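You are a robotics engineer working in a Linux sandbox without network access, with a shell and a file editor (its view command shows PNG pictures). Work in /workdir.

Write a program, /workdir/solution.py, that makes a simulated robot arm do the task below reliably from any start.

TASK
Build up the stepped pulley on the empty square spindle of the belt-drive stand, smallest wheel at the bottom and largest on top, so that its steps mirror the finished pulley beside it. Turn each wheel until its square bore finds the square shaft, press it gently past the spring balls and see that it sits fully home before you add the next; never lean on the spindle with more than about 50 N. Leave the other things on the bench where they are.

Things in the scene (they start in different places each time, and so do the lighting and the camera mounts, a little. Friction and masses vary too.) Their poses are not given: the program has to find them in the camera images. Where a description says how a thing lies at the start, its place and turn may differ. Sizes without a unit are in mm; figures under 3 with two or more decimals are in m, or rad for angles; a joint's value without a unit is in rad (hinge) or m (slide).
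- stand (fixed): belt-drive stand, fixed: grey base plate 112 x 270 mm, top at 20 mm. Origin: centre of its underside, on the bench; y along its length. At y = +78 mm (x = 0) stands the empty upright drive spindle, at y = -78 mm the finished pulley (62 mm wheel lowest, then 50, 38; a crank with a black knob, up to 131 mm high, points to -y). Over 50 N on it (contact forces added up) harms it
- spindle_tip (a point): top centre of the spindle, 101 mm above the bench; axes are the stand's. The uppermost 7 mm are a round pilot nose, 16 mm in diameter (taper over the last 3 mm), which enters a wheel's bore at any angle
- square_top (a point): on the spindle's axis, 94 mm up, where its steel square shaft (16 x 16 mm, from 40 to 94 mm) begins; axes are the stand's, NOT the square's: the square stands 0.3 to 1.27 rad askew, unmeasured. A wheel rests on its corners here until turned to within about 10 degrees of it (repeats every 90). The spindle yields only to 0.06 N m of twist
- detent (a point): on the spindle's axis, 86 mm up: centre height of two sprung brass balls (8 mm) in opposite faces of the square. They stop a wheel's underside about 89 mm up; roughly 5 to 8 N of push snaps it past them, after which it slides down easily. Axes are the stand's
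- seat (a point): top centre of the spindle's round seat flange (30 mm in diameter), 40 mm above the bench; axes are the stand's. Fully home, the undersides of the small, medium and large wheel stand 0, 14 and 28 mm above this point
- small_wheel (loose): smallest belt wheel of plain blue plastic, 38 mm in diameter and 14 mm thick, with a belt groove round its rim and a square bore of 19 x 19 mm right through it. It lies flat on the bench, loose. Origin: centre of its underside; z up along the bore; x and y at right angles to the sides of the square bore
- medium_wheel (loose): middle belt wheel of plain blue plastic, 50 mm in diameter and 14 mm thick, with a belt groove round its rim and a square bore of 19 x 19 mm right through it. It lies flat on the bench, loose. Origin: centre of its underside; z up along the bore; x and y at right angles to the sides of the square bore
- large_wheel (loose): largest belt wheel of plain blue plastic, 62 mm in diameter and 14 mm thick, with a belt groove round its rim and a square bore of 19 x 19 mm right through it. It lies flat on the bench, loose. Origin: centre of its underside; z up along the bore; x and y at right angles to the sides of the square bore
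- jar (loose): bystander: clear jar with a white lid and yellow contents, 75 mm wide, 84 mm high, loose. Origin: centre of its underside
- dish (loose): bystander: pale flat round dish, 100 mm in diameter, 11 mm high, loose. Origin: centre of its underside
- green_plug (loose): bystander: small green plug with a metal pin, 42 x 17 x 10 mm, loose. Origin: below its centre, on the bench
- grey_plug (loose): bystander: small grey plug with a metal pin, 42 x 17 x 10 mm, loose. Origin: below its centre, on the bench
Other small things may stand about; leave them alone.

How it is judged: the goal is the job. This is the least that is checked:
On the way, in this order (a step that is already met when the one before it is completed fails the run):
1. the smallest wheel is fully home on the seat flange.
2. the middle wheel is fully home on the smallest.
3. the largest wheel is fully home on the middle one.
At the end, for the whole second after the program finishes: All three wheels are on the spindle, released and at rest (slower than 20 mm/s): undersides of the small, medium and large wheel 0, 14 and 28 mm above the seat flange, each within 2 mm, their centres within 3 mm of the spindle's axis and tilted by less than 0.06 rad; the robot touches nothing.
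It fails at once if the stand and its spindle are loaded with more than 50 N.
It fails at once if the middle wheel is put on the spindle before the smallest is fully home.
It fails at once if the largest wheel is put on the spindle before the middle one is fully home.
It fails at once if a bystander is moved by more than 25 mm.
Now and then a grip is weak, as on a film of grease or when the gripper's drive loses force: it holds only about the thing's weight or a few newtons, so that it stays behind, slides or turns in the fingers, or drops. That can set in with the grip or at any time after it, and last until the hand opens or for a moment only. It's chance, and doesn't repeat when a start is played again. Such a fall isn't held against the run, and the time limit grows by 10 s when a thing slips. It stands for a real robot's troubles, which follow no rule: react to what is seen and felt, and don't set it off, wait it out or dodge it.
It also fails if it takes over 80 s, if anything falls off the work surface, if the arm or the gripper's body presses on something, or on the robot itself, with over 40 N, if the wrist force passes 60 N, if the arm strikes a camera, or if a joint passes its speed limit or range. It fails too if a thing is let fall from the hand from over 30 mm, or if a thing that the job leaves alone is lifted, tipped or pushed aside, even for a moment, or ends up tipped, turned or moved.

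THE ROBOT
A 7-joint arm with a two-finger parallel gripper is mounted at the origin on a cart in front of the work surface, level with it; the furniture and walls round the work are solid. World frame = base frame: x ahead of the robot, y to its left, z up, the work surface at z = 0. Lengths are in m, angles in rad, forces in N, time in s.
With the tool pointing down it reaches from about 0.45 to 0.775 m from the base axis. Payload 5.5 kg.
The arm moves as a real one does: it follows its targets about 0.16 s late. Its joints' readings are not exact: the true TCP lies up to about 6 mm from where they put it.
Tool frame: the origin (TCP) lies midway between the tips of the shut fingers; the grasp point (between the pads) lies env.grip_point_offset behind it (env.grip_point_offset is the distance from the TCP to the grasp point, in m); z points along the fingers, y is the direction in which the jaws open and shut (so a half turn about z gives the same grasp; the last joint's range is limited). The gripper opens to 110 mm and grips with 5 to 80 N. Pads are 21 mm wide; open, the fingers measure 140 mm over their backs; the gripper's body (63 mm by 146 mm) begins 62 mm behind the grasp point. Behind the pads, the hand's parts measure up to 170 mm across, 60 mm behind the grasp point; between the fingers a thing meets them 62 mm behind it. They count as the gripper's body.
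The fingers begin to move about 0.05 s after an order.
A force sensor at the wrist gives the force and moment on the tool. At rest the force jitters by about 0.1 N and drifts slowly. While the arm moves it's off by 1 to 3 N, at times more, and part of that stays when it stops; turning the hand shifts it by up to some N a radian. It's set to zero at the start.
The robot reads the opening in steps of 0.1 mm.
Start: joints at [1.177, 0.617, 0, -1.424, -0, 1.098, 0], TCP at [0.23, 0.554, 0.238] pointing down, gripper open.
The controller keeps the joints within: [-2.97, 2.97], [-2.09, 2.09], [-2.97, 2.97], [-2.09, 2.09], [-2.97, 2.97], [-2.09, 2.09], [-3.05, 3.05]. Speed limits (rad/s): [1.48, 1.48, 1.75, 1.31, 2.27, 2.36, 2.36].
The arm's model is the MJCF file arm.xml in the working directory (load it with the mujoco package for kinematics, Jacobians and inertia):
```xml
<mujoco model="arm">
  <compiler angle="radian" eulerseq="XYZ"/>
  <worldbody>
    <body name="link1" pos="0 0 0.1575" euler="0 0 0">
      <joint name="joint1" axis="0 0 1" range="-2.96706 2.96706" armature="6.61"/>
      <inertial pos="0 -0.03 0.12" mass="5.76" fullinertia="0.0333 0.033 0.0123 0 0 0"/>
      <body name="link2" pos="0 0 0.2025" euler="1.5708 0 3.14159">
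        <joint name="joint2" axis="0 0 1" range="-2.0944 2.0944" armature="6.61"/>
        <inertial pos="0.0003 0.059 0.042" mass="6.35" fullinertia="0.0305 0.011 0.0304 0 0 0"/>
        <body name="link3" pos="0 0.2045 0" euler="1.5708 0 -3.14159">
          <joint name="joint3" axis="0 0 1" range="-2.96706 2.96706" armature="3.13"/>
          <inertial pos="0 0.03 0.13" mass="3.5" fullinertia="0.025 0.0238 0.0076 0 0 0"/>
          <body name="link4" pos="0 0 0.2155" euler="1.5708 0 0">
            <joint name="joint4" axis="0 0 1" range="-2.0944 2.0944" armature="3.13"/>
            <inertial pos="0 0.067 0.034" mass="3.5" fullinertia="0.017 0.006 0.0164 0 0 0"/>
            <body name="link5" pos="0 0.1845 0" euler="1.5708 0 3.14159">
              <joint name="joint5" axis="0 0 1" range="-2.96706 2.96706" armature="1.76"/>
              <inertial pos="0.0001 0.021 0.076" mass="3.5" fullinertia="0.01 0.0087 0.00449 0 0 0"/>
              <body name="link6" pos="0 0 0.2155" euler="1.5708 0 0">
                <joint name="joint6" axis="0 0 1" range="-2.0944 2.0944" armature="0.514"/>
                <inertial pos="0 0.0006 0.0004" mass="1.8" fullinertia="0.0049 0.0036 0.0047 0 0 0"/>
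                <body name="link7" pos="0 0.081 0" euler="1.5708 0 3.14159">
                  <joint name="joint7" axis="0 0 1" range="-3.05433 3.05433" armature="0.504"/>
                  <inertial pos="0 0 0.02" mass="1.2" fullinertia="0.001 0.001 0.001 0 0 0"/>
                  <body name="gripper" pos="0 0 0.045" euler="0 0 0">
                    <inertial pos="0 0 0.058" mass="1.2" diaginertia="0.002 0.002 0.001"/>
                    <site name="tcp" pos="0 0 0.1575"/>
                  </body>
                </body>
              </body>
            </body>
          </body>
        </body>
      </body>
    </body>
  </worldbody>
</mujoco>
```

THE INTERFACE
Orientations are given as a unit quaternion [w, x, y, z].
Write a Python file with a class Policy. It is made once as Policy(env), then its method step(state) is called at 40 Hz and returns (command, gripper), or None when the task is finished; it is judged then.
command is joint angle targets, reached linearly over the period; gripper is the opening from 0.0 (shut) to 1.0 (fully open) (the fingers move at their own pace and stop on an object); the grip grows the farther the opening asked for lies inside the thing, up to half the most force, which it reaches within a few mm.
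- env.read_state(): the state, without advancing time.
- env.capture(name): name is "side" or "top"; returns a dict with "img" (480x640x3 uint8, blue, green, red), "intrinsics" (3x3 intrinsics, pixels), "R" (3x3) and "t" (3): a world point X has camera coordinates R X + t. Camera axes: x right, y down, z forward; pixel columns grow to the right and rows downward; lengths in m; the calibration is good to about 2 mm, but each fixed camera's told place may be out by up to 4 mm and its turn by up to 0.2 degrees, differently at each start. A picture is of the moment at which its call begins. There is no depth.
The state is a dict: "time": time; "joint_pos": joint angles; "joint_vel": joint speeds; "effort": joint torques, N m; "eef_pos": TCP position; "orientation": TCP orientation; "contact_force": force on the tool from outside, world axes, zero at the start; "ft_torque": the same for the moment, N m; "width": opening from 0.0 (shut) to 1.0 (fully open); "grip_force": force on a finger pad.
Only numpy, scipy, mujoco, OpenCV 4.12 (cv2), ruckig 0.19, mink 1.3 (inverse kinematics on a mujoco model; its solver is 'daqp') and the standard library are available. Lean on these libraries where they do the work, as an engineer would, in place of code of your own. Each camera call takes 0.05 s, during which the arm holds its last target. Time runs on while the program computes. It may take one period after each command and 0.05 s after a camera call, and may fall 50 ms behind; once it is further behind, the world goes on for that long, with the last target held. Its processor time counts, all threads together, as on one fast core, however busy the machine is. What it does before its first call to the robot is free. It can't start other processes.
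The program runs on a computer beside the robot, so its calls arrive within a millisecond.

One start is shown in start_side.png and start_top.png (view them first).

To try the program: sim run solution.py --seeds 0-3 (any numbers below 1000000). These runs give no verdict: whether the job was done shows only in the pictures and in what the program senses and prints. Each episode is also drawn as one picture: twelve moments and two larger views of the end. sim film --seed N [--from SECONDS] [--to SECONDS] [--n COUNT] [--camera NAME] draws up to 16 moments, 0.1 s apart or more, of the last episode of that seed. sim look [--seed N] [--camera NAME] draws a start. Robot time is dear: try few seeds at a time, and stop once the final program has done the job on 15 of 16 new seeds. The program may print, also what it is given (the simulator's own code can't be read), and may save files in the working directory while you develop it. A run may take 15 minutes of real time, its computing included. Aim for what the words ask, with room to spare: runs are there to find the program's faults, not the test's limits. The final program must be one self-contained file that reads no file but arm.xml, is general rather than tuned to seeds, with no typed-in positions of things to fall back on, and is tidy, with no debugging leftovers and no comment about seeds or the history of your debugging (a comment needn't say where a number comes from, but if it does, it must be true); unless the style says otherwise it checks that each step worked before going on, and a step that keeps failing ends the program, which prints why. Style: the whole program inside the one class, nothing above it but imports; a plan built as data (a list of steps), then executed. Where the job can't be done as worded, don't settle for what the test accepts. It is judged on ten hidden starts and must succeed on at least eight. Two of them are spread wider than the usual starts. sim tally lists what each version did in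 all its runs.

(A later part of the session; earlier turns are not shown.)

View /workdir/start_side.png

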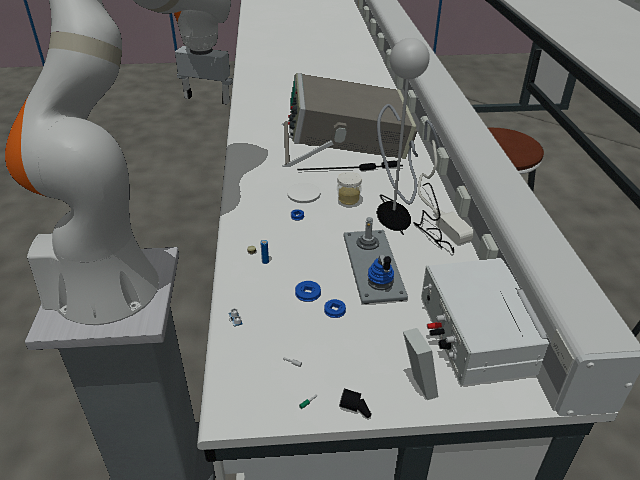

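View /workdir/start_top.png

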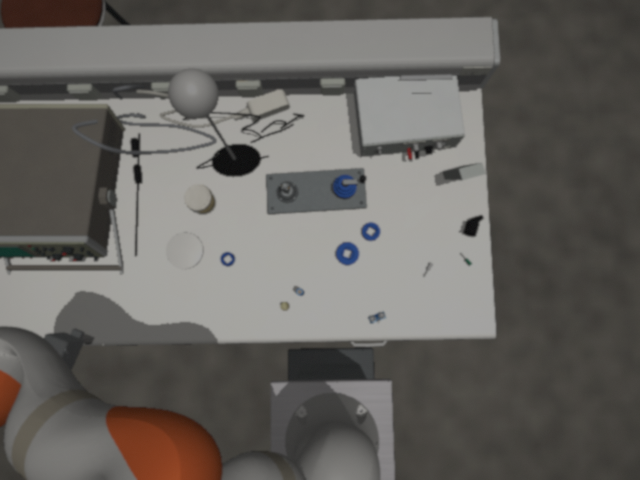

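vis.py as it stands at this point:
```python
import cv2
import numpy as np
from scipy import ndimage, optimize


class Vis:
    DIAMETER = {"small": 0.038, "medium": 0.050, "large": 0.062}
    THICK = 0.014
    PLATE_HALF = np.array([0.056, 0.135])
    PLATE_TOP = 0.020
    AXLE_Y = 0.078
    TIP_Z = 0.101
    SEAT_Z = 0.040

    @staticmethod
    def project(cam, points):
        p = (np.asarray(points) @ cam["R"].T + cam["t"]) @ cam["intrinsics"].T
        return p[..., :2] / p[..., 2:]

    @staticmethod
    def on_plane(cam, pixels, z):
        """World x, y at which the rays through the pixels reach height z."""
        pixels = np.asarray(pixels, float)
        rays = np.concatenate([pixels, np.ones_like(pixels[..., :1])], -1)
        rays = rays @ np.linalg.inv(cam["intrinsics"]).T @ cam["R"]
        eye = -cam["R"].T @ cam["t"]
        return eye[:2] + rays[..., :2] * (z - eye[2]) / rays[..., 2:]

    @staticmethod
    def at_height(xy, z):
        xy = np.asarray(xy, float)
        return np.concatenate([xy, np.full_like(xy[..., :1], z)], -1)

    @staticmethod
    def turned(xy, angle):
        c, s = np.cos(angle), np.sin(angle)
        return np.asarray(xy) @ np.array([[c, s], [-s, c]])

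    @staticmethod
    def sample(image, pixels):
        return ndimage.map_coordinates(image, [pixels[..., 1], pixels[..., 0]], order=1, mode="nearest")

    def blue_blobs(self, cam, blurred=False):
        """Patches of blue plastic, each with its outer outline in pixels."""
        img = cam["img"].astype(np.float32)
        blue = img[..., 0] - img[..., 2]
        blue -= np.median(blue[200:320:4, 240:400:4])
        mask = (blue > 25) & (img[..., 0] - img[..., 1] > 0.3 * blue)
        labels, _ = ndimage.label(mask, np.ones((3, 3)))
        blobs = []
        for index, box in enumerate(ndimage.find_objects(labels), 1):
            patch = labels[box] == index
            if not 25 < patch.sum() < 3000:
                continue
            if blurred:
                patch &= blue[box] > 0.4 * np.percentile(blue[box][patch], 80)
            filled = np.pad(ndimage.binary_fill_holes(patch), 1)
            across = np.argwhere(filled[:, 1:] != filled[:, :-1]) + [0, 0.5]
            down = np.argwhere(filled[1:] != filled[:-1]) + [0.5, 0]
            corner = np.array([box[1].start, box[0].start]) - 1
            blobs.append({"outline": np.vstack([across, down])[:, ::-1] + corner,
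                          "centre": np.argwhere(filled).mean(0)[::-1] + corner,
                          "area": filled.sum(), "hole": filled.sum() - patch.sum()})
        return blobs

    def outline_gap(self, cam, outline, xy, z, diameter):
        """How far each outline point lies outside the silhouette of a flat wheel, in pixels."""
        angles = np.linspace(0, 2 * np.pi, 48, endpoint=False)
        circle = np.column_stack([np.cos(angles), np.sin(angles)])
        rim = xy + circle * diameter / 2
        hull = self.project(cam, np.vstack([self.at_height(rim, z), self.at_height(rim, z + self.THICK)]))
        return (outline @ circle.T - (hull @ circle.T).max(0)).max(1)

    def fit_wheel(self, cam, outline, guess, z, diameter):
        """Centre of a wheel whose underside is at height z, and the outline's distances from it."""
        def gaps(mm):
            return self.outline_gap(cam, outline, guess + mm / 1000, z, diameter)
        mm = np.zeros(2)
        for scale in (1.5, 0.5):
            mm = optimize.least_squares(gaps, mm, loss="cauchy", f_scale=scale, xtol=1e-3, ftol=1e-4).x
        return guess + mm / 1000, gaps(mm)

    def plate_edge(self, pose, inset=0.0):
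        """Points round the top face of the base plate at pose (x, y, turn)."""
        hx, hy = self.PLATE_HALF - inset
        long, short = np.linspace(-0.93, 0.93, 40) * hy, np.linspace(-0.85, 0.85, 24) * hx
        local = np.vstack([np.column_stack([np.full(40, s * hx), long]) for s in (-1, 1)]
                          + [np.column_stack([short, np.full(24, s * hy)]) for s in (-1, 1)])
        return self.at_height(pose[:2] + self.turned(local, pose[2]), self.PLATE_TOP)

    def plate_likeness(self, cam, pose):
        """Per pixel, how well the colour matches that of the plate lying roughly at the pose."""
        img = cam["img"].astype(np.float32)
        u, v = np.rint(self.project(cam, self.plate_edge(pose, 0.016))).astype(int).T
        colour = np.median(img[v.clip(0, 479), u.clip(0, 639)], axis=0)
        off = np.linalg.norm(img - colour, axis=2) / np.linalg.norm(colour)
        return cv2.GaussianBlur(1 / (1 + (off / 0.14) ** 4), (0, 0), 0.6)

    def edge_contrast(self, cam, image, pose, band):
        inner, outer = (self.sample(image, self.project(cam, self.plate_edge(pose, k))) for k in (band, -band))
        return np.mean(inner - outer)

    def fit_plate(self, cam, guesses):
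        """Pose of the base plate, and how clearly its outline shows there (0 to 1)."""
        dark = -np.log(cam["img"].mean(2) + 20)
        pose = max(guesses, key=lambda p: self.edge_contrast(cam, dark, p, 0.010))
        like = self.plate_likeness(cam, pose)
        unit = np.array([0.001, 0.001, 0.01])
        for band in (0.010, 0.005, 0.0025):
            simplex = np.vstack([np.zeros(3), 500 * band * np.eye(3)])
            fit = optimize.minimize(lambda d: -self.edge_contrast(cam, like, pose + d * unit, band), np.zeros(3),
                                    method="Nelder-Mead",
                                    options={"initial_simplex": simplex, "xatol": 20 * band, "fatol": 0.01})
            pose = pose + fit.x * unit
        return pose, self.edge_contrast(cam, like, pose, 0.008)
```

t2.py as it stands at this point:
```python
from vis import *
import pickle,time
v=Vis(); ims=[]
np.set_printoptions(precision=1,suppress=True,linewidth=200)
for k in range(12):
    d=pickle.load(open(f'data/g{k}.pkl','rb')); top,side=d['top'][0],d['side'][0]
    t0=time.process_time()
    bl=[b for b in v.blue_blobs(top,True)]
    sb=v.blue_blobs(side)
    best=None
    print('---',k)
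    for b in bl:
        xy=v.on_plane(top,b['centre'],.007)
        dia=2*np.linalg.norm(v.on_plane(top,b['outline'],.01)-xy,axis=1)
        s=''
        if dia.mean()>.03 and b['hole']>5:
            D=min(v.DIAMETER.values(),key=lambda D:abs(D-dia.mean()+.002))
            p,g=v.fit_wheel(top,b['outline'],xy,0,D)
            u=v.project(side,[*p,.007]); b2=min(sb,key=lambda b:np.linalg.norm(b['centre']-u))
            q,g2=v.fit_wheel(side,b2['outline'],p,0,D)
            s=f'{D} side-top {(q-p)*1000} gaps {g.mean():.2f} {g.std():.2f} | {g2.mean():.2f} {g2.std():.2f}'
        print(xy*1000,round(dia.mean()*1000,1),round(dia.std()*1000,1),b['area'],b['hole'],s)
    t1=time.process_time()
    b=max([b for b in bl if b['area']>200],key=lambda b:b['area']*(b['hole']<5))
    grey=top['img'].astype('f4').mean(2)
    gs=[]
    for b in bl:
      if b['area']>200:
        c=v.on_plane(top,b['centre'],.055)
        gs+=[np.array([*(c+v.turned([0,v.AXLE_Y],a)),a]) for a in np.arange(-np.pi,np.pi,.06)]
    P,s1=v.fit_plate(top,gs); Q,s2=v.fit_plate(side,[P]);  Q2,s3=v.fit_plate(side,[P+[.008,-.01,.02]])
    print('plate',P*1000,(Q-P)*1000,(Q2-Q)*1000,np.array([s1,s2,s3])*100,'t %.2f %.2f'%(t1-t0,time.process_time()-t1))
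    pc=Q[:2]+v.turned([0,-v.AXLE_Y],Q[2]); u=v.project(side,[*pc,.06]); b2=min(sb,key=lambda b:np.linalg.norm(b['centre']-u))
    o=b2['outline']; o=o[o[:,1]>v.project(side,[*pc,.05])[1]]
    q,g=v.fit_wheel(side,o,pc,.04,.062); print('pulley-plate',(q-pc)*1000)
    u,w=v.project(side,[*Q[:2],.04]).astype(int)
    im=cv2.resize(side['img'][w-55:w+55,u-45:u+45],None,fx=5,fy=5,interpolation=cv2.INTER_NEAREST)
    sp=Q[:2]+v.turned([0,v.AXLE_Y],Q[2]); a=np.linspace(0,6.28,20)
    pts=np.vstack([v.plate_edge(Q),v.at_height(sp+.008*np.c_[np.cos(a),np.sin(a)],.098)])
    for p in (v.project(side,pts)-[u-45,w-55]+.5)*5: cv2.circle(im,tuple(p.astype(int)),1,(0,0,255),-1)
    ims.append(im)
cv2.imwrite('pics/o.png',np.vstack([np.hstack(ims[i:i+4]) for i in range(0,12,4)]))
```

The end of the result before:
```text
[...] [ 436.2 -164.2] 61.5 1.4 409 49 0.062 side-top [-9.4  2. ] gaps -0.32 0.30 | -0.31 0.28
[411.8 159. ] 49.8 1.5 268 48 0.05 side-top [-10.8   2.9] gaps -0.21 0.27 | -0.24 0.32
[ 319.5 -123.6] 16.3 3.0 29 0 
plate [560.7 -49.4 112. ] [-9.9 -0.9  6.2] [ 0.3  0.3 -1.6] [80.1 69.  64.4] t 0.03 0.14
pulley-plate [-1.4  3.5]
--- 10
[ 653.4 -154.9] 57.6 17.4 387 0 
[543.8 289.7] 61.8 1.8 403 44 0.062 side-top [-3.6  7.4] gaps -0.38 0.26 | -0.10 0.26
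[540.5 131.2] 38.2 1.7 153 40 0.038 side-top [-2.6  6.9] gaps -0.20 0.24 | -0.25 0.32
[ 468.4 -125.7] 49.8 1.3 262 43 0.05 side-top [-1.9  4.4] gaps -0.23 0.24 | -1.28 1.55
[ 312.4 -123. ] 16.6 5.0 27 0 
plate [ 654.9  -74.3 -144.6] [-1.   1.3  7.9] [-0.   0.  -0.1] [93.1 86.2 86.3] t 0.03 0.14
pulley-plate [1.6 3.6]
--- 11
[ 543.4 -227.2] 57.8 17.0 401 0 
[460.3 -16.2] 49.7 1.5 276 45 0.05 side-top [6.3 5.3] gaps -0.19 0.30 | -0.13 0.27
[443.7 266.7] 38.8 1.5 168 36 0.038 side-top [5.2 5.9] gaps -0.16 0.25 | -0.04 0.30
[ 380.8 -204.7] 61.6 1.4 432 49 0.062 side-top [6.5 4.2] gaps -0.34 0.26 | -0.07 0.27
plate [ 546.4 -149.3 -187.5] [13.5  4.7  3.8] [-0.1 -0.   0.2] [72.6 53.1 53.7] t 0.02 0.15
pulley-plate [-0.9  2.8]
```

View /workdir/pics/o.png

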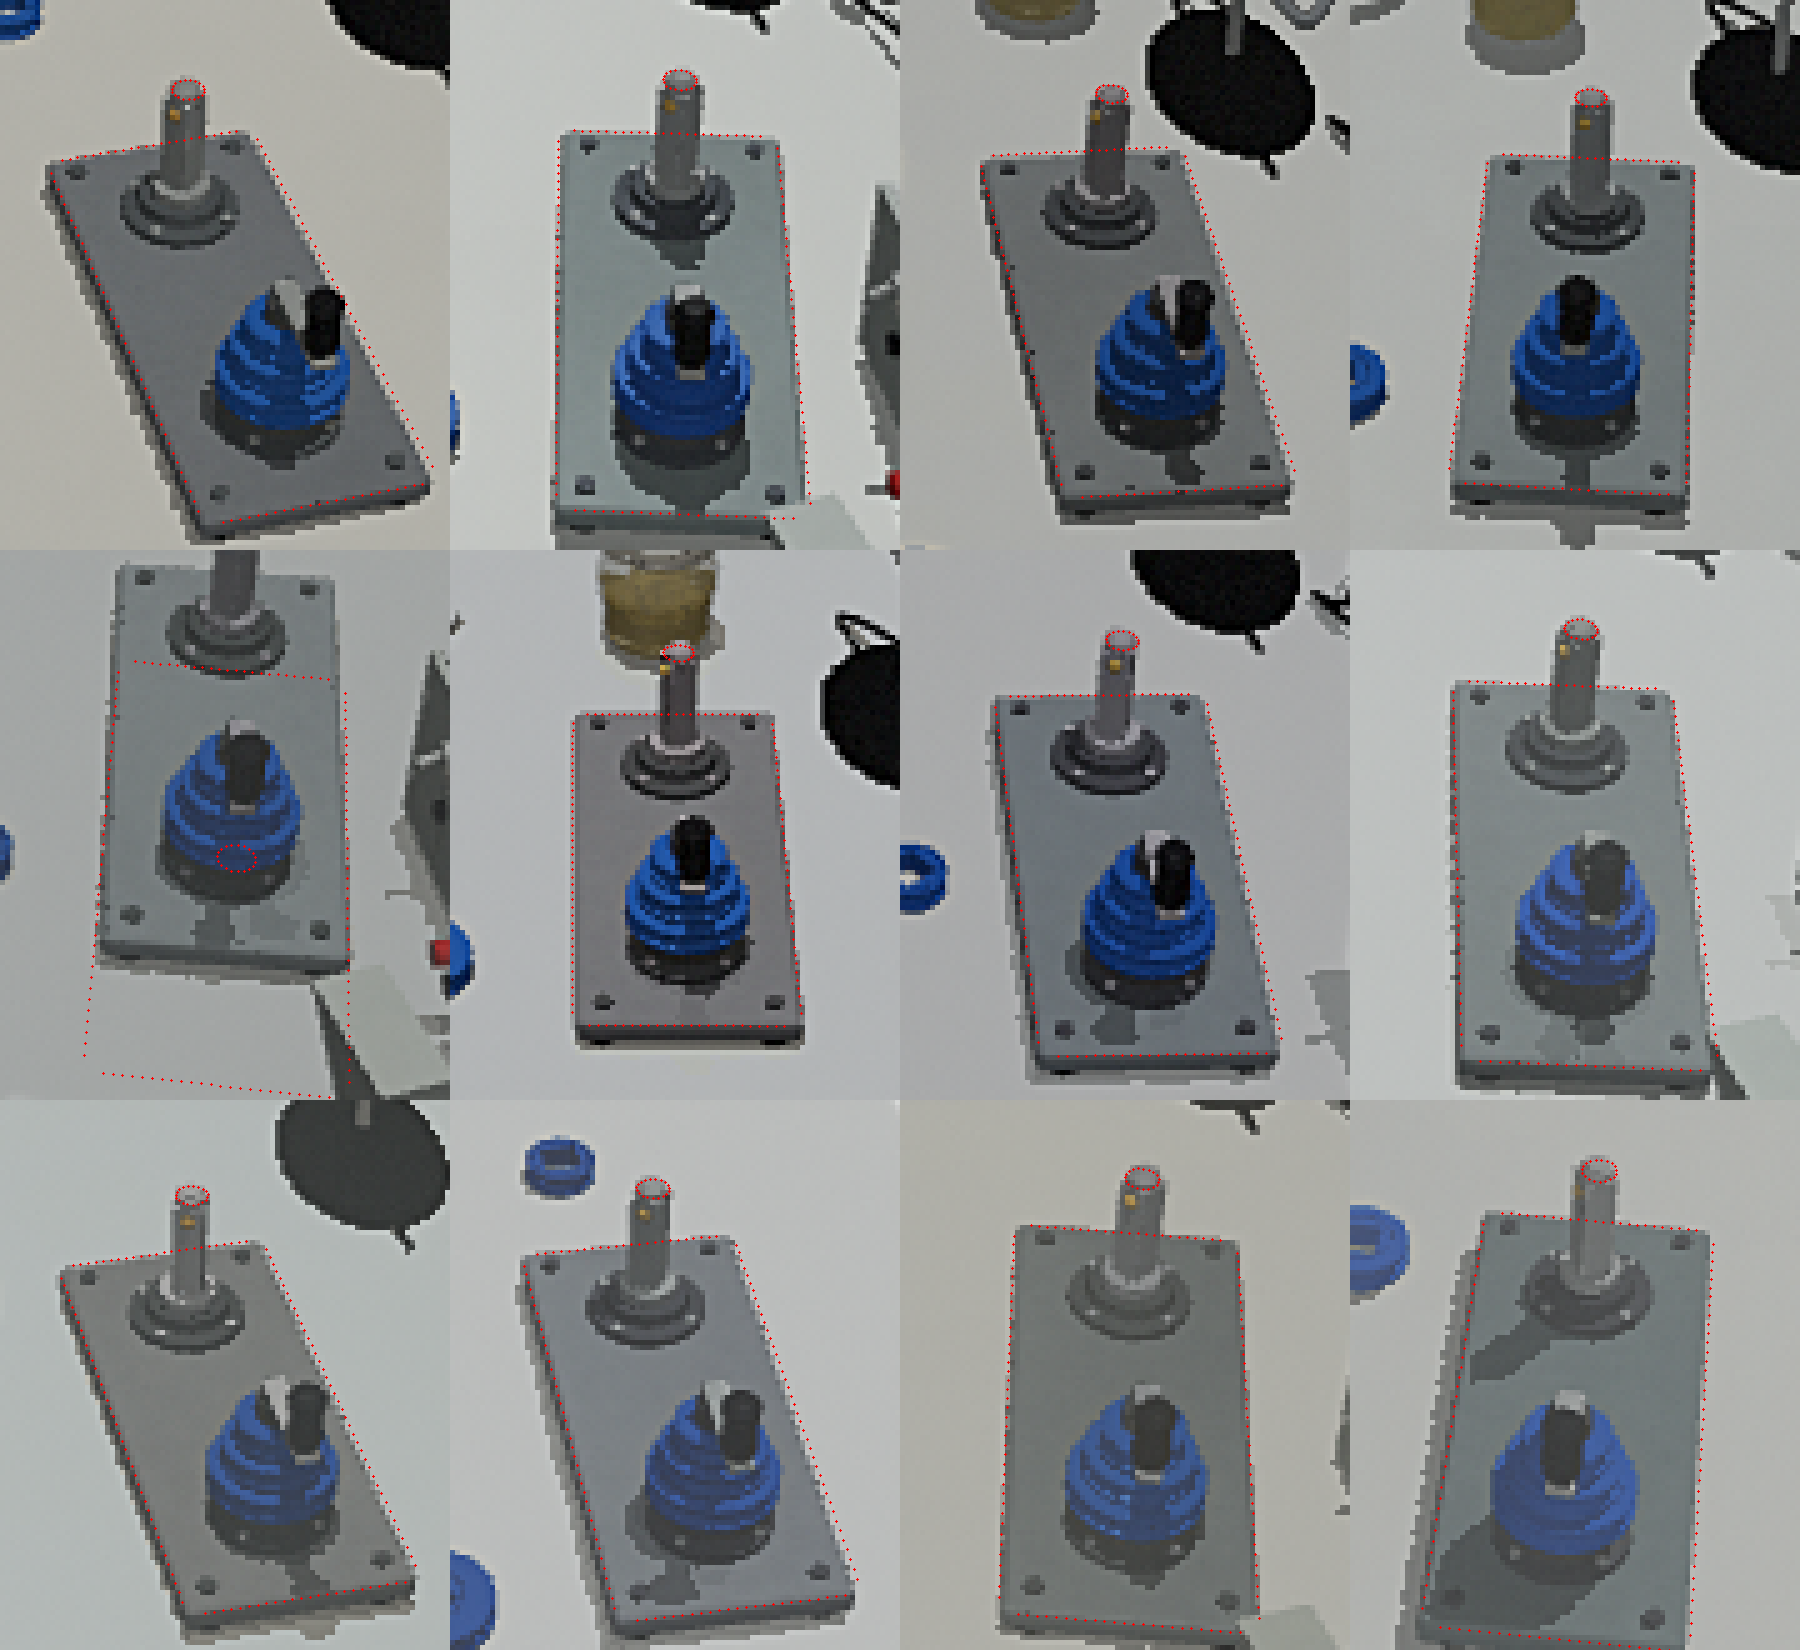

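```bash
cd /workdir; python - <<'E'
s=open('vis.py').read()
i=s.index('    def fit_plate')
s=s[:i]+'''    def fit_plate(self, cam, guesses):
        """Pose of the base plate, and how clearly its outline shows there (0 to 1)."""
        grey = cam["img"].mean(2)
        dark = 1 / (1 + (grey / (0.9 * self.bench_colour(cam).mean())) ** 20)
        pose = max(guesses, key=lambda p: self.edge_contrast(cam, dark, p, 0.012))
        like = self.plate_likeness(cam, pose)
        unit = np.array([0.001, 0.001, 0.01])
        for band in (0.010, 0.005, 0.003):
            simplex = np.vstack([np.zeros(3), 500 * band * np.eye(3)])
            fit = optimize.minimize(lambda d: -self.edge_contrast(cam, like, pose + d * unit, band), np.zeros(3),
                                    method="Nelder-Mead",
                                    options={"initial_simplex": simplex, "xatol": 20 * band, "fatol": 0.01})
            pose = pose + fit.x * unit
        return pose, self.edge_contrast(cam, like, pose, 0.008)

    def bench_colour(self, cam):
        """Typical colour of the bench within the arm's reach."""
        grid = np.stack(np.meshgrid(np.linspace(0.35, 0.7, 20), np.linspace(-0.3, 0.35, 30)), -1).reshape(-1, 2)
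        u, v = np.rint(self.project(cam, self.at_height(grid, 0.0))).astype(int).T
        return np.median(cam["img"][v.clip(0, 479), u.clip(0, 639)], axis=0)

    def fit_shaft(self, cam, guess):
        """Shift the spindle's axis across the line of sight to midway between the shaft's two edges."""
        sight = guess + (cam["R"].T @ cam["t"])[:2]
        across = self.turned(sight / np.linalg.norm(sight), -np.pi / 2)
        offsets = np.arange(-80, 81) * 0.00025
        strip = np.stack([self.at_height(guess + np.outer(offsets, across), z) for z in np.linspace(0.052, 0.092, 24)])
        grey = self.sample(cam["img"].mean(2), self.project(cam, strip))
        edge = np.abs(ndimage.gaussian_filter1d(grey, 4, axis=1, order=1)).mean(0)
        pairs = [(mid, half) for mid in range(62, 99) for half in range(30, 48)]
        mid, _ = max(pairs, key=lambda p: edge[p[0] - p[1]] * edge[p[0] + p[1]])
        return guess + offsets[mid] * across
'''
s=s.replace("        blue -= np.median(blue[200:320:4, 240:400:4])\n","").replace('''img = cam["img"].astype(np.float32)
        blue =''','''bench = self.bench_colour(cam)
        img = cam["img"] * (bench.mean() / bench).astype(np.float32)
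        blue =''')
open('vis.py','w').write(s)
s=open('t2.py').read()
s=s.replace("; a=np.linspace","; sp0=sp; sp=v.fit_shaft(side,sp); print('shaft',(sp-sp0)*1000); a=np.linspace")
open('t2.py','w').write(s)
E
python t2.py | cut -c1-130
```

View /workdir/pics/o.png

```text
--- 0
[ 626.1 -103.3] 57.5 17.5 399 0 
[519.7 250.3] 38.3 1.5 161 42 0.038 side-top [ 4.9 -9.3] gaps -0.26 0.25 | -0.21 0.19
[453.8 115.6] 61.0 1.3 415 49 0.062 side-top [ 5.1 -8.3] gaps -0.32 0.25 | -0.16 0.30
[ 396.7 -197.1] 49.6 1.6 275 49 0.05 side-top [ 4.8 -7.4] gaps -0.34 0.23 | -0.16 0.27
plate [603.  -24.5 180.3] [  9.5 -11.1   3.3] [-0.  -0.1  0. ] [92.2 62.8 63.2] t 0.03 0.14
pulley-plate [-1.5  2.4]
shaft [-1.2  0.2]
--- 1
[ 665.  -153.4] 56.6 16.0 355 0 
[ 529.7 -125.5] 61.1 1.4 393 48 0.062 side-top [-1.6  4.8] gaps -0.39 0.29 | -0.13 0.28
[513.4 197.6] 50.1 1.5 264 43 0.05 side-top [-3.   5.9] gaps -0.23 0.27 | -0.07 0.31
[435.3 139.5] 38.2 1.6 156 39 0.038 side-top [-3.3  5.6] gaps -0.12 0.26 | -0.07 0.27
plate [ 667.6  -78.2 -162.9] [0.4 7.2 7.8] [-0.  -0.2 -0.3] [84.5 82.7 82.2] t 0.03 0.14
pulley-plate [-0.2  0.8]
shaft [ 0.5 -0.1]
--- 2
[665.9 -51.4] 57.0 16.5 365 0 
[ 533.5 -161.3] 49.3 1.5 258 48 0.05 side-top [1. 1.] gaps -0.39 0.28 | -0.34 0.29
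[521.8 170.1] 61.3 1.5 399 49 0.062 side-top [ 1.9 -2.6] gaps -0.37 0.23 | -0.27 0.25
[468.7 105.9] 37.5 1.6 151 43 0.038 side-top [ 2.2 -1.7] gaps -0.23 0.26 | -0.23 0.26
[ 312.2 -129.8] 17.9 4.9 31 0 
plate [654.4  25.4  32.4] [ 3.6 -2.1 12.9] [ 0.1  0.  -0.1] [88.2 83.3 83.3] t 0.02 0.14
pulley-plate [-0.7  2.3]
shaft [ 0.7 -0.2]
--- 3
[601.5 -23.9] 55.9 17.4 373 0 
[ 517.6 -169.6] 61.0 1.5 407 49 0.062 side-top [-4.2  1.5] gaps -0.47 0.26 | -0.19 0.29
[483.4  23.6] 49.1 1.4 266 51 0.05 side-top [-5.1  1. ] gaps -0.29 0.26 | -0.18 0.27
[426.1 226.1] 37.9 1.5 160 38 0.038 side-top [-5.   0.7] gaps -0.25 0.25 | -0.21 0.32
plate [ 608.5   50.2 -193.8] [-3.9  1.2 -1. ] [ 0.1 -1.1  1.6] [87.2 87.  82.4] t 0.03 0.14
pulley-plate [1.1 1.2]
shaft [ 0.5 -0.1]
--- 4
[ 660.3 -137.4] 56.3 16.5 374 0 
[ 539.1 -113.6] 38.1 1.4 159 39 0.038 side-top [ 2.8 -2.3] gaps -0.21 0.23 | -0.25 0.28
[514.7  15.3] 60.9 1.5 408 51 0.062 side-top [ 1.8 -1.8] gaps -0.37 0.26 | -0.23 0.29
[322.3 322.3] 49.1 1.5 281 51 0.05 side-top [-0.4 -1.6] gaps -0.52 0.27 | -0.26 0.30
plate [ 668.4  -59.8 -168.9] [ 0.8 -3.3  2.4] [-0.   0.  -0.3] [71.8 83.4 83.4] t 0.03 0.14
pulley-plate [0.9 3.2]
shaft [0. 0.]
--- 5
[604.2  37. ] 55.9 17.5 356 0 
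[ 505.9 -104.7] 38.1 1.5 152 39 0.038 side-top [-1.5  3.5] gaps -0.21 0.28 | -0.16 0.34
[461.1  52.5] 61.3 1.3 401 48 0.062 side-top [-1.7  3.6] gaps -0.24 0.24 | -0.20 0.30
[372.9 252.1] 49.9 1.5 271 47 0.05 side-top [-2.5  4.4] gaps -0.28 0.25 | -0.17 0.28
plate [603.3 111.  -87.7] [-0.1  1.3  3.3] [ 0.1  0.  -0.2] [92.9 90.3 90.1] t 0.03 0.14
pulley-plate [1.2 3.7]
shaft [ 0.5 -0.1]
--- 6
[ 659.5 -106.4] 57.6 17.0 376 0 
[549.2 -19.8] 37.9 1.5 150 41 0.038 side-top [2.1 4.9] gaps -0.23 0.27 | -0.16 0.29
[433.7 328.9] 50.8 1.6 277 43 0.05 side-top [4.3 3.6] gaps -0.21 0.29 | -0.23 0.26
[ 411.4 -112.3] 61.5 1.3 408 47 0.062 side-top [2.3 5.5] gaps -0.23 0.24 | -0.14 0.28
plate [657.6 -28.  -46.6] [ 1.4  2.6 -0.1] [ 0.   0.  -0.2] [62.4 83.5 83.4] t 0.03 0.14
pulley-plate [-0.9  2.5]
shaft [-1.   0.2]
--- 7
[ 645.2 -168. ] 58.0 16.0 387 0 
[465.4 -86.4] 61.2 1.3 416 52 0.062 side-top [-4.8  1.5] gaps -0.31 0.24 | -0.28 0.29
[442.8 110.6] 37.7 1.2 160 44 0.038 side-top [-4.2  0.4] gaps -0.18 0.21 | -0.25 0.35
[427.6 281.4] 49.8 1.5 283 52 0.05 side-top [-4.6  0.2] gaps -0.33 0.27 | -0.23 0.32
plate [ 644.4  -86.7 -111.4] [-1.6 -1.8  8. ] [-0.1 -0.   0.2] [85.9 88.1 88.5] t 0.03 0.14
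pulley-plate [-0.4  3.5]
shaft [-0.7  0.2]
--- 8
[651.7 -63.6] 56.3 16.1 350 0 
[506.6 135.2] 49.3 1.5 260 52 0.05 side-top [ 2.1 -4.8] gaps -0.35 0.25 | -0.38 0.40
[480.   18.7] 37.0 1.5 148 45 0.038 side-top [ 2.1 -4.9] gaps -0.33 0.25 | -0.25 0.46
[419.2 289.8] 61.0 1.6 410 53 0.062 side-top [ 2.5 -6.4] gaps -0.49 0.26 | -0.26 0.31
plate [634.   13.5 113.9] [ 4.9 -7.2  3.9] [ 0.1  0.  -0.1] [87.2 79.9 79.7] t 0.03 0.14
pulley-plate [-0.1  4.1]
shaft [-0.7  0.1]
--- 9
[ 572.9 -128.4] 56.8 17.2 374 0 
[515.6 170.4] 37.9 1.5 151 39 0.038 side-top [-11.1   2.9] gaps -0.27 0.28 | -0.18 0.28
[ 436.2 -164.2] 61.5 1.4 409 50 0.062 side-top [-9.4  2. ] gaps -0.32 0.30 | -0.31 0.28
[411.9 159.2] 49.5 1.4 265 49 0.05 side-top [-10.9   2.7] gaps -0.26 0.26 | -0.24 0.32
[ 319.6 -123.7] 16.0 3.4 28 0 
plate [560.8 -49.4 110.2] [-10.1  -1.    9.1] [ 0.4  0.4 -3.5] [78.4 69.4 64.3] t 0.03 0.15
pulley-plate [-1.3  3.5]
shaft [-0.7  0.1]
--- 10
[ 653.1 -154.5] 57.4 17.0 374 0 
[543.9 289.7] 61.8 1.7 402 45 0.062 side-top [-3.6  7.5] gaps -0.39 0.25 | -0.12 0.26
[540.3 131.3] 37.9 1.8 151 42 0.038 side-top [-2.2  6.8] gaps -0.24 0.25 | -0.36 0.49
[ 468.5 -125.7] 49.7 1.2 261 45 0.05 side-top [-2.   4.5] gaps -0.25 0.25 | -1.29 1.58
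plate [ 654.9  -74.2 -144.7] [-1.1  1.2  7. ] [-0.   0.  -0.1] [93.1 86.2 86.2] t 0.03 0.14
pulley-plate [1.6 3.7]
shaft [ 1.  -0.2]
--- 11
[ 543.4 -227. ] 57.3 16.6 388 0 
[460.3 -16.2] 49.7 1.5 276 45 0.05 side-top [6.3 5.3] gaps -0.19 0.30 | -0.13 0.27
[444.  266.9] 38.4 1.5 165 39 0.038 side-top [4.9 5.7] gaps -0.22 0.26 | -0.04 0.30
[ 380.8 -204.6] 61.4 1.3 430 49 0.062 side-top [6.4 3.9] gaps -0.37 0.25 | -0.07 0.27
plate [ 546.3 -149.3 -187.8] [13.6  4.7  2.6] [-0.1 -0.   1.2] [72.3 53.3 54. ] t 0.03 0.15
pulley-plate [-0.8  2.8]
shaft [-1.7  0.3]
```

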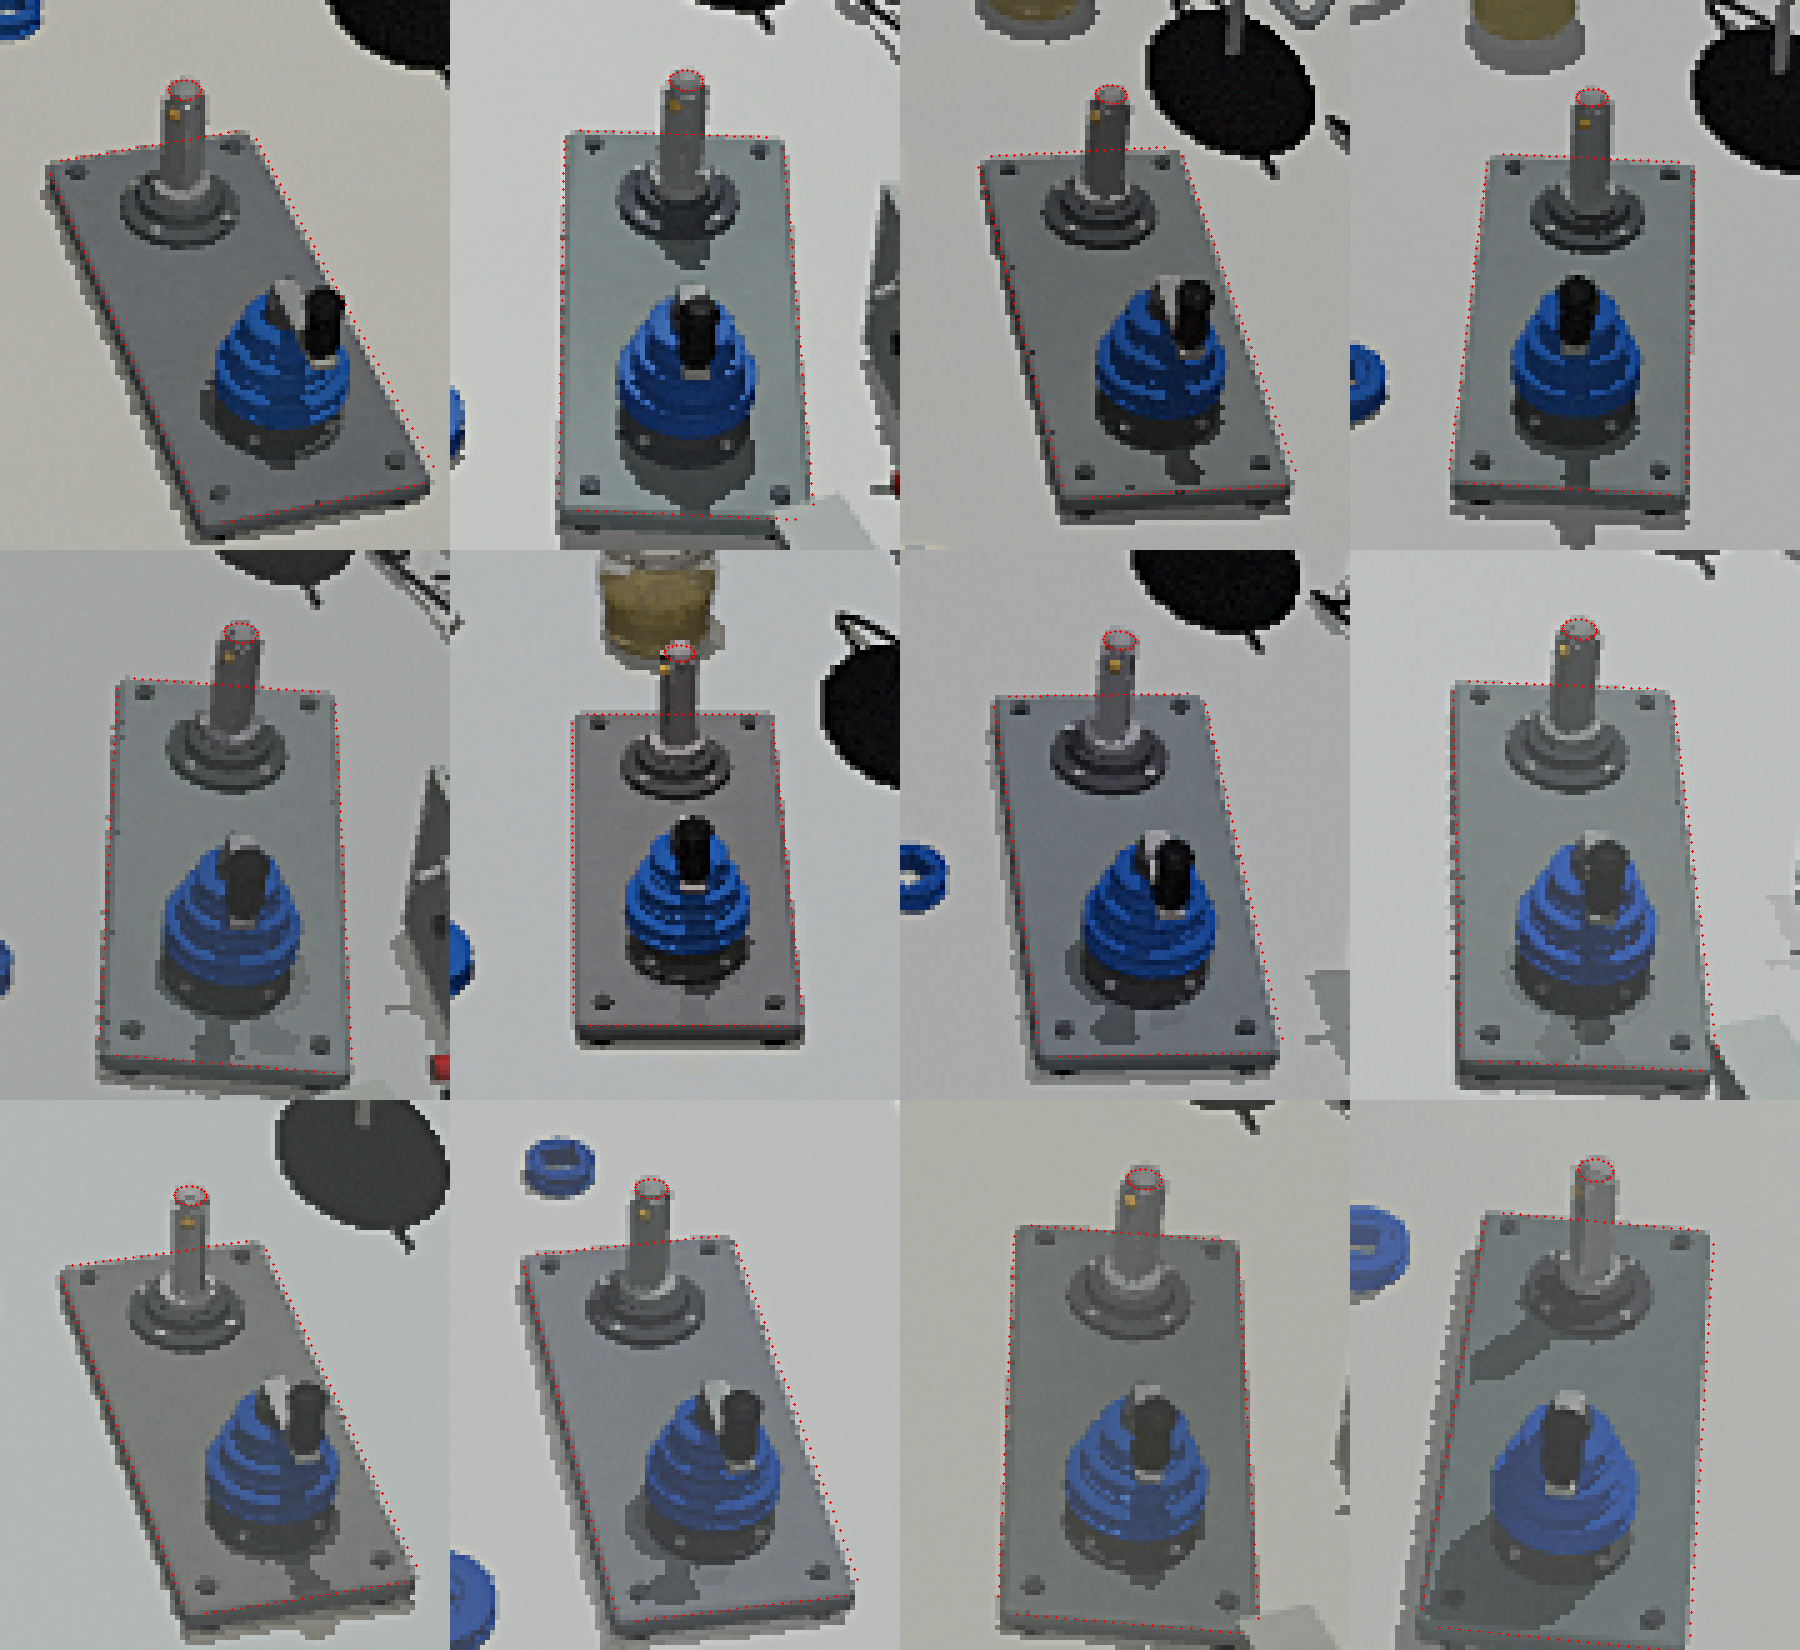

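```bash
cd /workdir; cat > t3.py <<'E'
from vis import *
import pickle
v=Vis(); np.set_printoptions(linewidth=250)
c=pickle.load(open('data/g10.pkl','rb'))['side'][0]
u,w=v.project(c,[.4665,-.1212,.007]).astype(int); b=v.bench_colour(c); im=c['img']*(b.mean()/b)
p=im[w-11:w+12,u-14:u+15]
print((p[...,0]-p[...,2]).astype(int)); print(p[:,14].astype(int).T)
E
python t3.py
cat > exp1.py <<'E'
import pickle, os, mujoco, mink, ruckig
E
cat vis.py >> exp1.py
cat >> exp1.py <<'E'

class Policy(Vis):
    def __init__(self, env):
        self.env=env
        self.model=mujoco.MjModel.from_xml_path('arm.xml')
        self.config=mink.Configuration(self.model)
        self.tool=mink.FrameTask('tcp','site',1.0,1.0)
        self.posture=mink.PostureTask(self.model,[0,0,1,0,0,0,0]); self.posture.set_target(np.zeros(7))
        self.run=None; self.log=[]; self.pics=[]; self.tag=''
    def ik(self,pose):
        x,y,z,yaw=pose
        c,s=np.cos(yaw),np.sin(yaw)
        R=mink.SO3.from_matrix(np.array([[-s,c,0],[c,s,0],[0,0,-1.]]))
        self.tool.set_target(mink.SE3.from_rotation_and_translation(R,np.array([x,y,z])))
        q=self.q.copy(); q[0]=np.arctan2(y,x); q[6]=q[0]+np.pi/2-yaw
        self.config.update(q)
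        for _ in range(30):
            dq=mink.solve_ik(self.config,[self.tool,self.posture],1.0,'daqp',damping=1e-5)
            self.config.integrate_inplace(dq*min(1,0.4/(np.abs(dq).max()+1e-9)),1.0)
            if np.abs(dq).max()<2e-3: break
        return self.config.q
    def move(self,pose):
        inp,out,otg=ruckig.InputParameter(7),ruckig.OutputParameter(7),ruckig.Ruckig(7,.025)
        inp.current_position=self.q; inp.target_position=self.ik(pose)
        inp.max_velocity=.75*np.array([1.48,1.48,1.75,1.31,2.27,2.36,2.36]); inp.max_acceleration=[2.5]*6+[6]; inp.max_jerk=[20]*6+[40]
        while True:
            r=otg.update(inp,out); self.q=np.array(out.new_position); out.pass_to_input(inp); yield
            if r!=ruckig.Result.Working: break
        self.pose=np.array(pose,float)
    def wait(self,t):
        for _ in range(round(t/.025)): yield
    def nudge(self,d):
        self.pose=self.pose+d; self.q=self.ik(self.pose); yield
    def snap(self):
        self.pics.append((self.tag,self.pose.copy(),self.state,self.env.capture('side'),self.env.capture('top')))
    def main(self):
        top,side=self.env.capture('top'),self.env.capture('side')
        bl=self.blue_blobs(top,True)
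        b=min([b for b in bl if b['hole']>20],key=lambda b:b['area'])
        p,_=self.fit_wheel(top,b['outline'],self.on_plane(top,b['centre'],.007),0,.038)
        u=self.project(side,[*p,.007]); b2=min(self.blue_blobs(side),key=lambda b:np.linalg.norm(b['centre']-u))
        q,_=self.fit_wheel(side,b2['outline'],p,0,.038); p=(p+q)/2
        gs=[np.array([*(self.on_plane(top,b['centre'],.055)+self.turned([0,.078],a)),a]) for b in bl if b['area']>200 for a in np.arange(-3.14,3.14,.06)]
        P,_=self.fit_plate(top,gs); Q,_=self.fit_plate(side,[P]); sp=self.fit_shaft(side,Q[:2]+self.turned([0,.078],Q[2]))
        print(p,q,sp)
        self.g=.07/.11; self.tag='move'
        yield from self.move([*p,.12,1.57]); yield from self.move([*p,.012,1.57]); yield from self.wait(.4)
        self.tag='touch'; f0=self.state['contact_force'][2]
        while self.state['contact_force'][2]-f0<3 and self.pose[2]>-.01: yield from self.nudge([0,0,-.008*.025,0])
        yield from self.wait(.6); z0=self.state['eef_pos'][2]
        self.tag='back'
        yield from self.move([*p,z0+.002,1.57]); yield from self.wait(.3)
        self.tag='grip'; self.g=.025/.11; yield from self.wait(1.0)
        self.tag='lift'
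        yield from self.move([*p,.13,1.57]); yield from self.move([*sp,.13,0]);yield from self.move([*sp,z0+.002+.112,0]); yield from self.wait(.5)
        self.snap()
        for yaw in (.785,1.57,3.14):
            self.tag='turn'; yield from self.move([*sp,z0+.002+.112,yaw]); yield from self.wait(.5); self.snap()
        side=self.pics[-1][3]; u=self.project(side,[*sp,.119]); b2=min(self.blue_blobs(side),key=lambda b:np.linalg.norm(b['centre']-u))
        q,_=self.fit_wheel(side,b2['outline'],sp,.112,.038); print('off',q-sp,z0)
        yield from self.move([*(2*sp-q),z0+.002+.105,3.14]); yield from self.wait(.4)
        self.tag='down'; f0=self.state['contact_force'][2]
        while self.state['contact_force'][2]-f0<3 and self.pose[2]>.08: yield from self.nudge([0,0,-.006*.025,0])
        yield from self.wait(.6)
        self.tag='spin'
        for i in range(140): yield from self.nudge([0,0,0,-.5*.025])
        yield from self.wait(.4); self.snap()
        pickle.dump((self.log,self.pics,sp,z0),open('exp.pkl','wb'))
    def step(self,st):
        self.state=st
        if self.run is None:
            self.q=st['joint_pos'].copy(); self.g=1.; self.pose=np.zeros(4); self.run=self.main()
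        try: next(self.run)
        except StopIteration: return None
        self.log.append((self.tag,self.pose.copy(),st))
        return self.q,self.g
E
sim run exp1.py --seeds 0; python -c "import matplotlib; print(matplotlib.__version__)"
```

```text
[[ 0  0  1  2  0  0  1  1  0  0  0  0  0  0  0  0  0  0  0  0  0  1  0  1  1  0  0  1  0]
 [ 0  1  1  0  0  0  0  1  0  0 -1 -1 -2 -2 -3 -2 -1 -1 -1  0  0  0  0  0  1  0  1  0  0]
 [ 0  1  1  1  0  1  0  0 -1 -2 -4 -6 10 30 32 15 13 15 -4 -4 -2  0  0  0  0  1  0  0  0]
 [ 1  1  1  1  2  1 -2 -3 -6 28 45 51 49 48 48 49 50 51 46 47 16 -3 -2 -1  0  0  1  0  0]
 [ 0  1  1  1  1  0 -5 29 51 51 47 47 46 43 42 43 44 45 46 48 50 48 10 -1 -1  0  1  2  0]
 [ 0  1  1  1 -1 -6 34 50 49 47 38 40 40 27 41 36 41 41 39 44 45 48 52 16  0  0  1  0  0]
 [ 0  0  0  0 -5 36 50 47 46 23 45 32 41 49 48 45 45 45 36 33 39 46 48 52 26 -2  0  0  0]
 [ 0  1  0 -3 25 51 48 46 42 37 44 23 20 20 26 25 41 40 49 47 38 36 45 49 42 -4 -2  0  0]
 [ 0  0  0 -5 42 49 46 46 36 47 42 19 23 22 21 21 21 20 19 27 42 36 44 46 51 27 -1  1  0]
 [ 1  0 -1 10 45 48 47 22 45 48 32 13 23 24 23 24 23 22 21 32 45 46 40 45 50 45  0  0  0]
 [ 1  0 -2  9 46 48 47 35 46 44 17 10 27 27 24 25 24 23 21 42 47 32 38 46 49 29 -3  0  2]
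 [ 1  1 -2  9 42 49 46 46 39 29 12  3 -5 -5 -5  6  7 22 26 46 46 33 44 47 50 38 -2  0  0]
 [ 0  1 -1 10 44 48 47 45 40 33 28 12 -4 -6 -6 -5 -6 -9 29 46 36 27 44 47 47 22 -2  0  1]
 [ 1  0 -1 11 27 46 45 46 44 40 45 49 51 44 46 33 14  8 39 38 35 44 45 48 37 17 -1  0  1]
 [ 1  0 -2 13 16 29 46 45 46 45 37 40 39 43 44 46 44 36 29 42 44 46 47 45 21 18  0  0  0]
 [ 0  1  0  5 17 19 30 46 45 45 45 42 43 37 42 36 34 43 44 44 46 47 45 21 16 17  0  0  0]
 [ 1  1  0 -2 27 21 16 22 38 45 45 44 44 43 43 43 44 44 45 45 46 31 17 16 39  8  0  0  0]
 [ 0  0  1 -2  7 36 20 15 17 22 39 41 48 48 46 48 48 47 40 32 18 16 16 32 28 -1  0  1  2]
 [ 0  2  1  0 -2  7 43 55 21 17 15 15 18 24 25 26 17 15 16 16 17 19 20 30 -1  0  0  0  0]
 [ 1  1  0  0  0 -3 15 26 45 59 20 16 19 17 18 18 18 19 18 18 50 37 14 -1  0  0  0  1  0]
 [ 0  1  0  0  0  0 -2  7 18 28 45 59 63 24 19 20 19 53 54 37 27 18 -2  0  0  0  0  1  1]
 [ 1  0  0  0  1  0  0  0 -3 -5  5 17 26 31 32 32 29 18 12 18 -3 -1  0  0  1  2  1  0  0]
 [ 0  1  0  2  0  0  0  1  0  0 -2 -3 -3 -3 -3 -3 -3 -2 -2 -1  0  0  0  1  0  0  2  2  0]]
[[173 173 162 152 152 152 158 138 130 131 130 180 176 156 151 152 155 160 136 127 127 138 178]
 [173 176 142 115 120 121 122 116 113 114 112 184 181 124 117 120 123 125 115 113 113 113 180]
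 [173 176 129 104 110 111 110 111 109 108 106 185 182 110 107 110 112 114 111 109 108 105 181]]
seed 0: stopped at 4.51 s: the force at the wrist passed 60 N (4.51 s, 0.09 s of it while the program computed)
  peaks (forces smoothed over 0.04 s; joint_speed as a share of its limit): {'wrist_N': 60.91, 'joint_speed': 0.72}
  printed:
    [0.42363422 0.22634218] [0.4211331  0.22679416] [0.62013705 0.12786132]
seed 0 drawn, picture: /workdir/pics/film_13_0.png
1 run
Traceback (most recent call last):
  File "<string>", line 1, in <module>
    import matplotlib; print(matplotlib.__version__)
    ^^^^^^^^^^^^^^^^^
ModuleNotFoundError: No module named 'matplotlib'
```

View /workdir/pics/film_13_0.png

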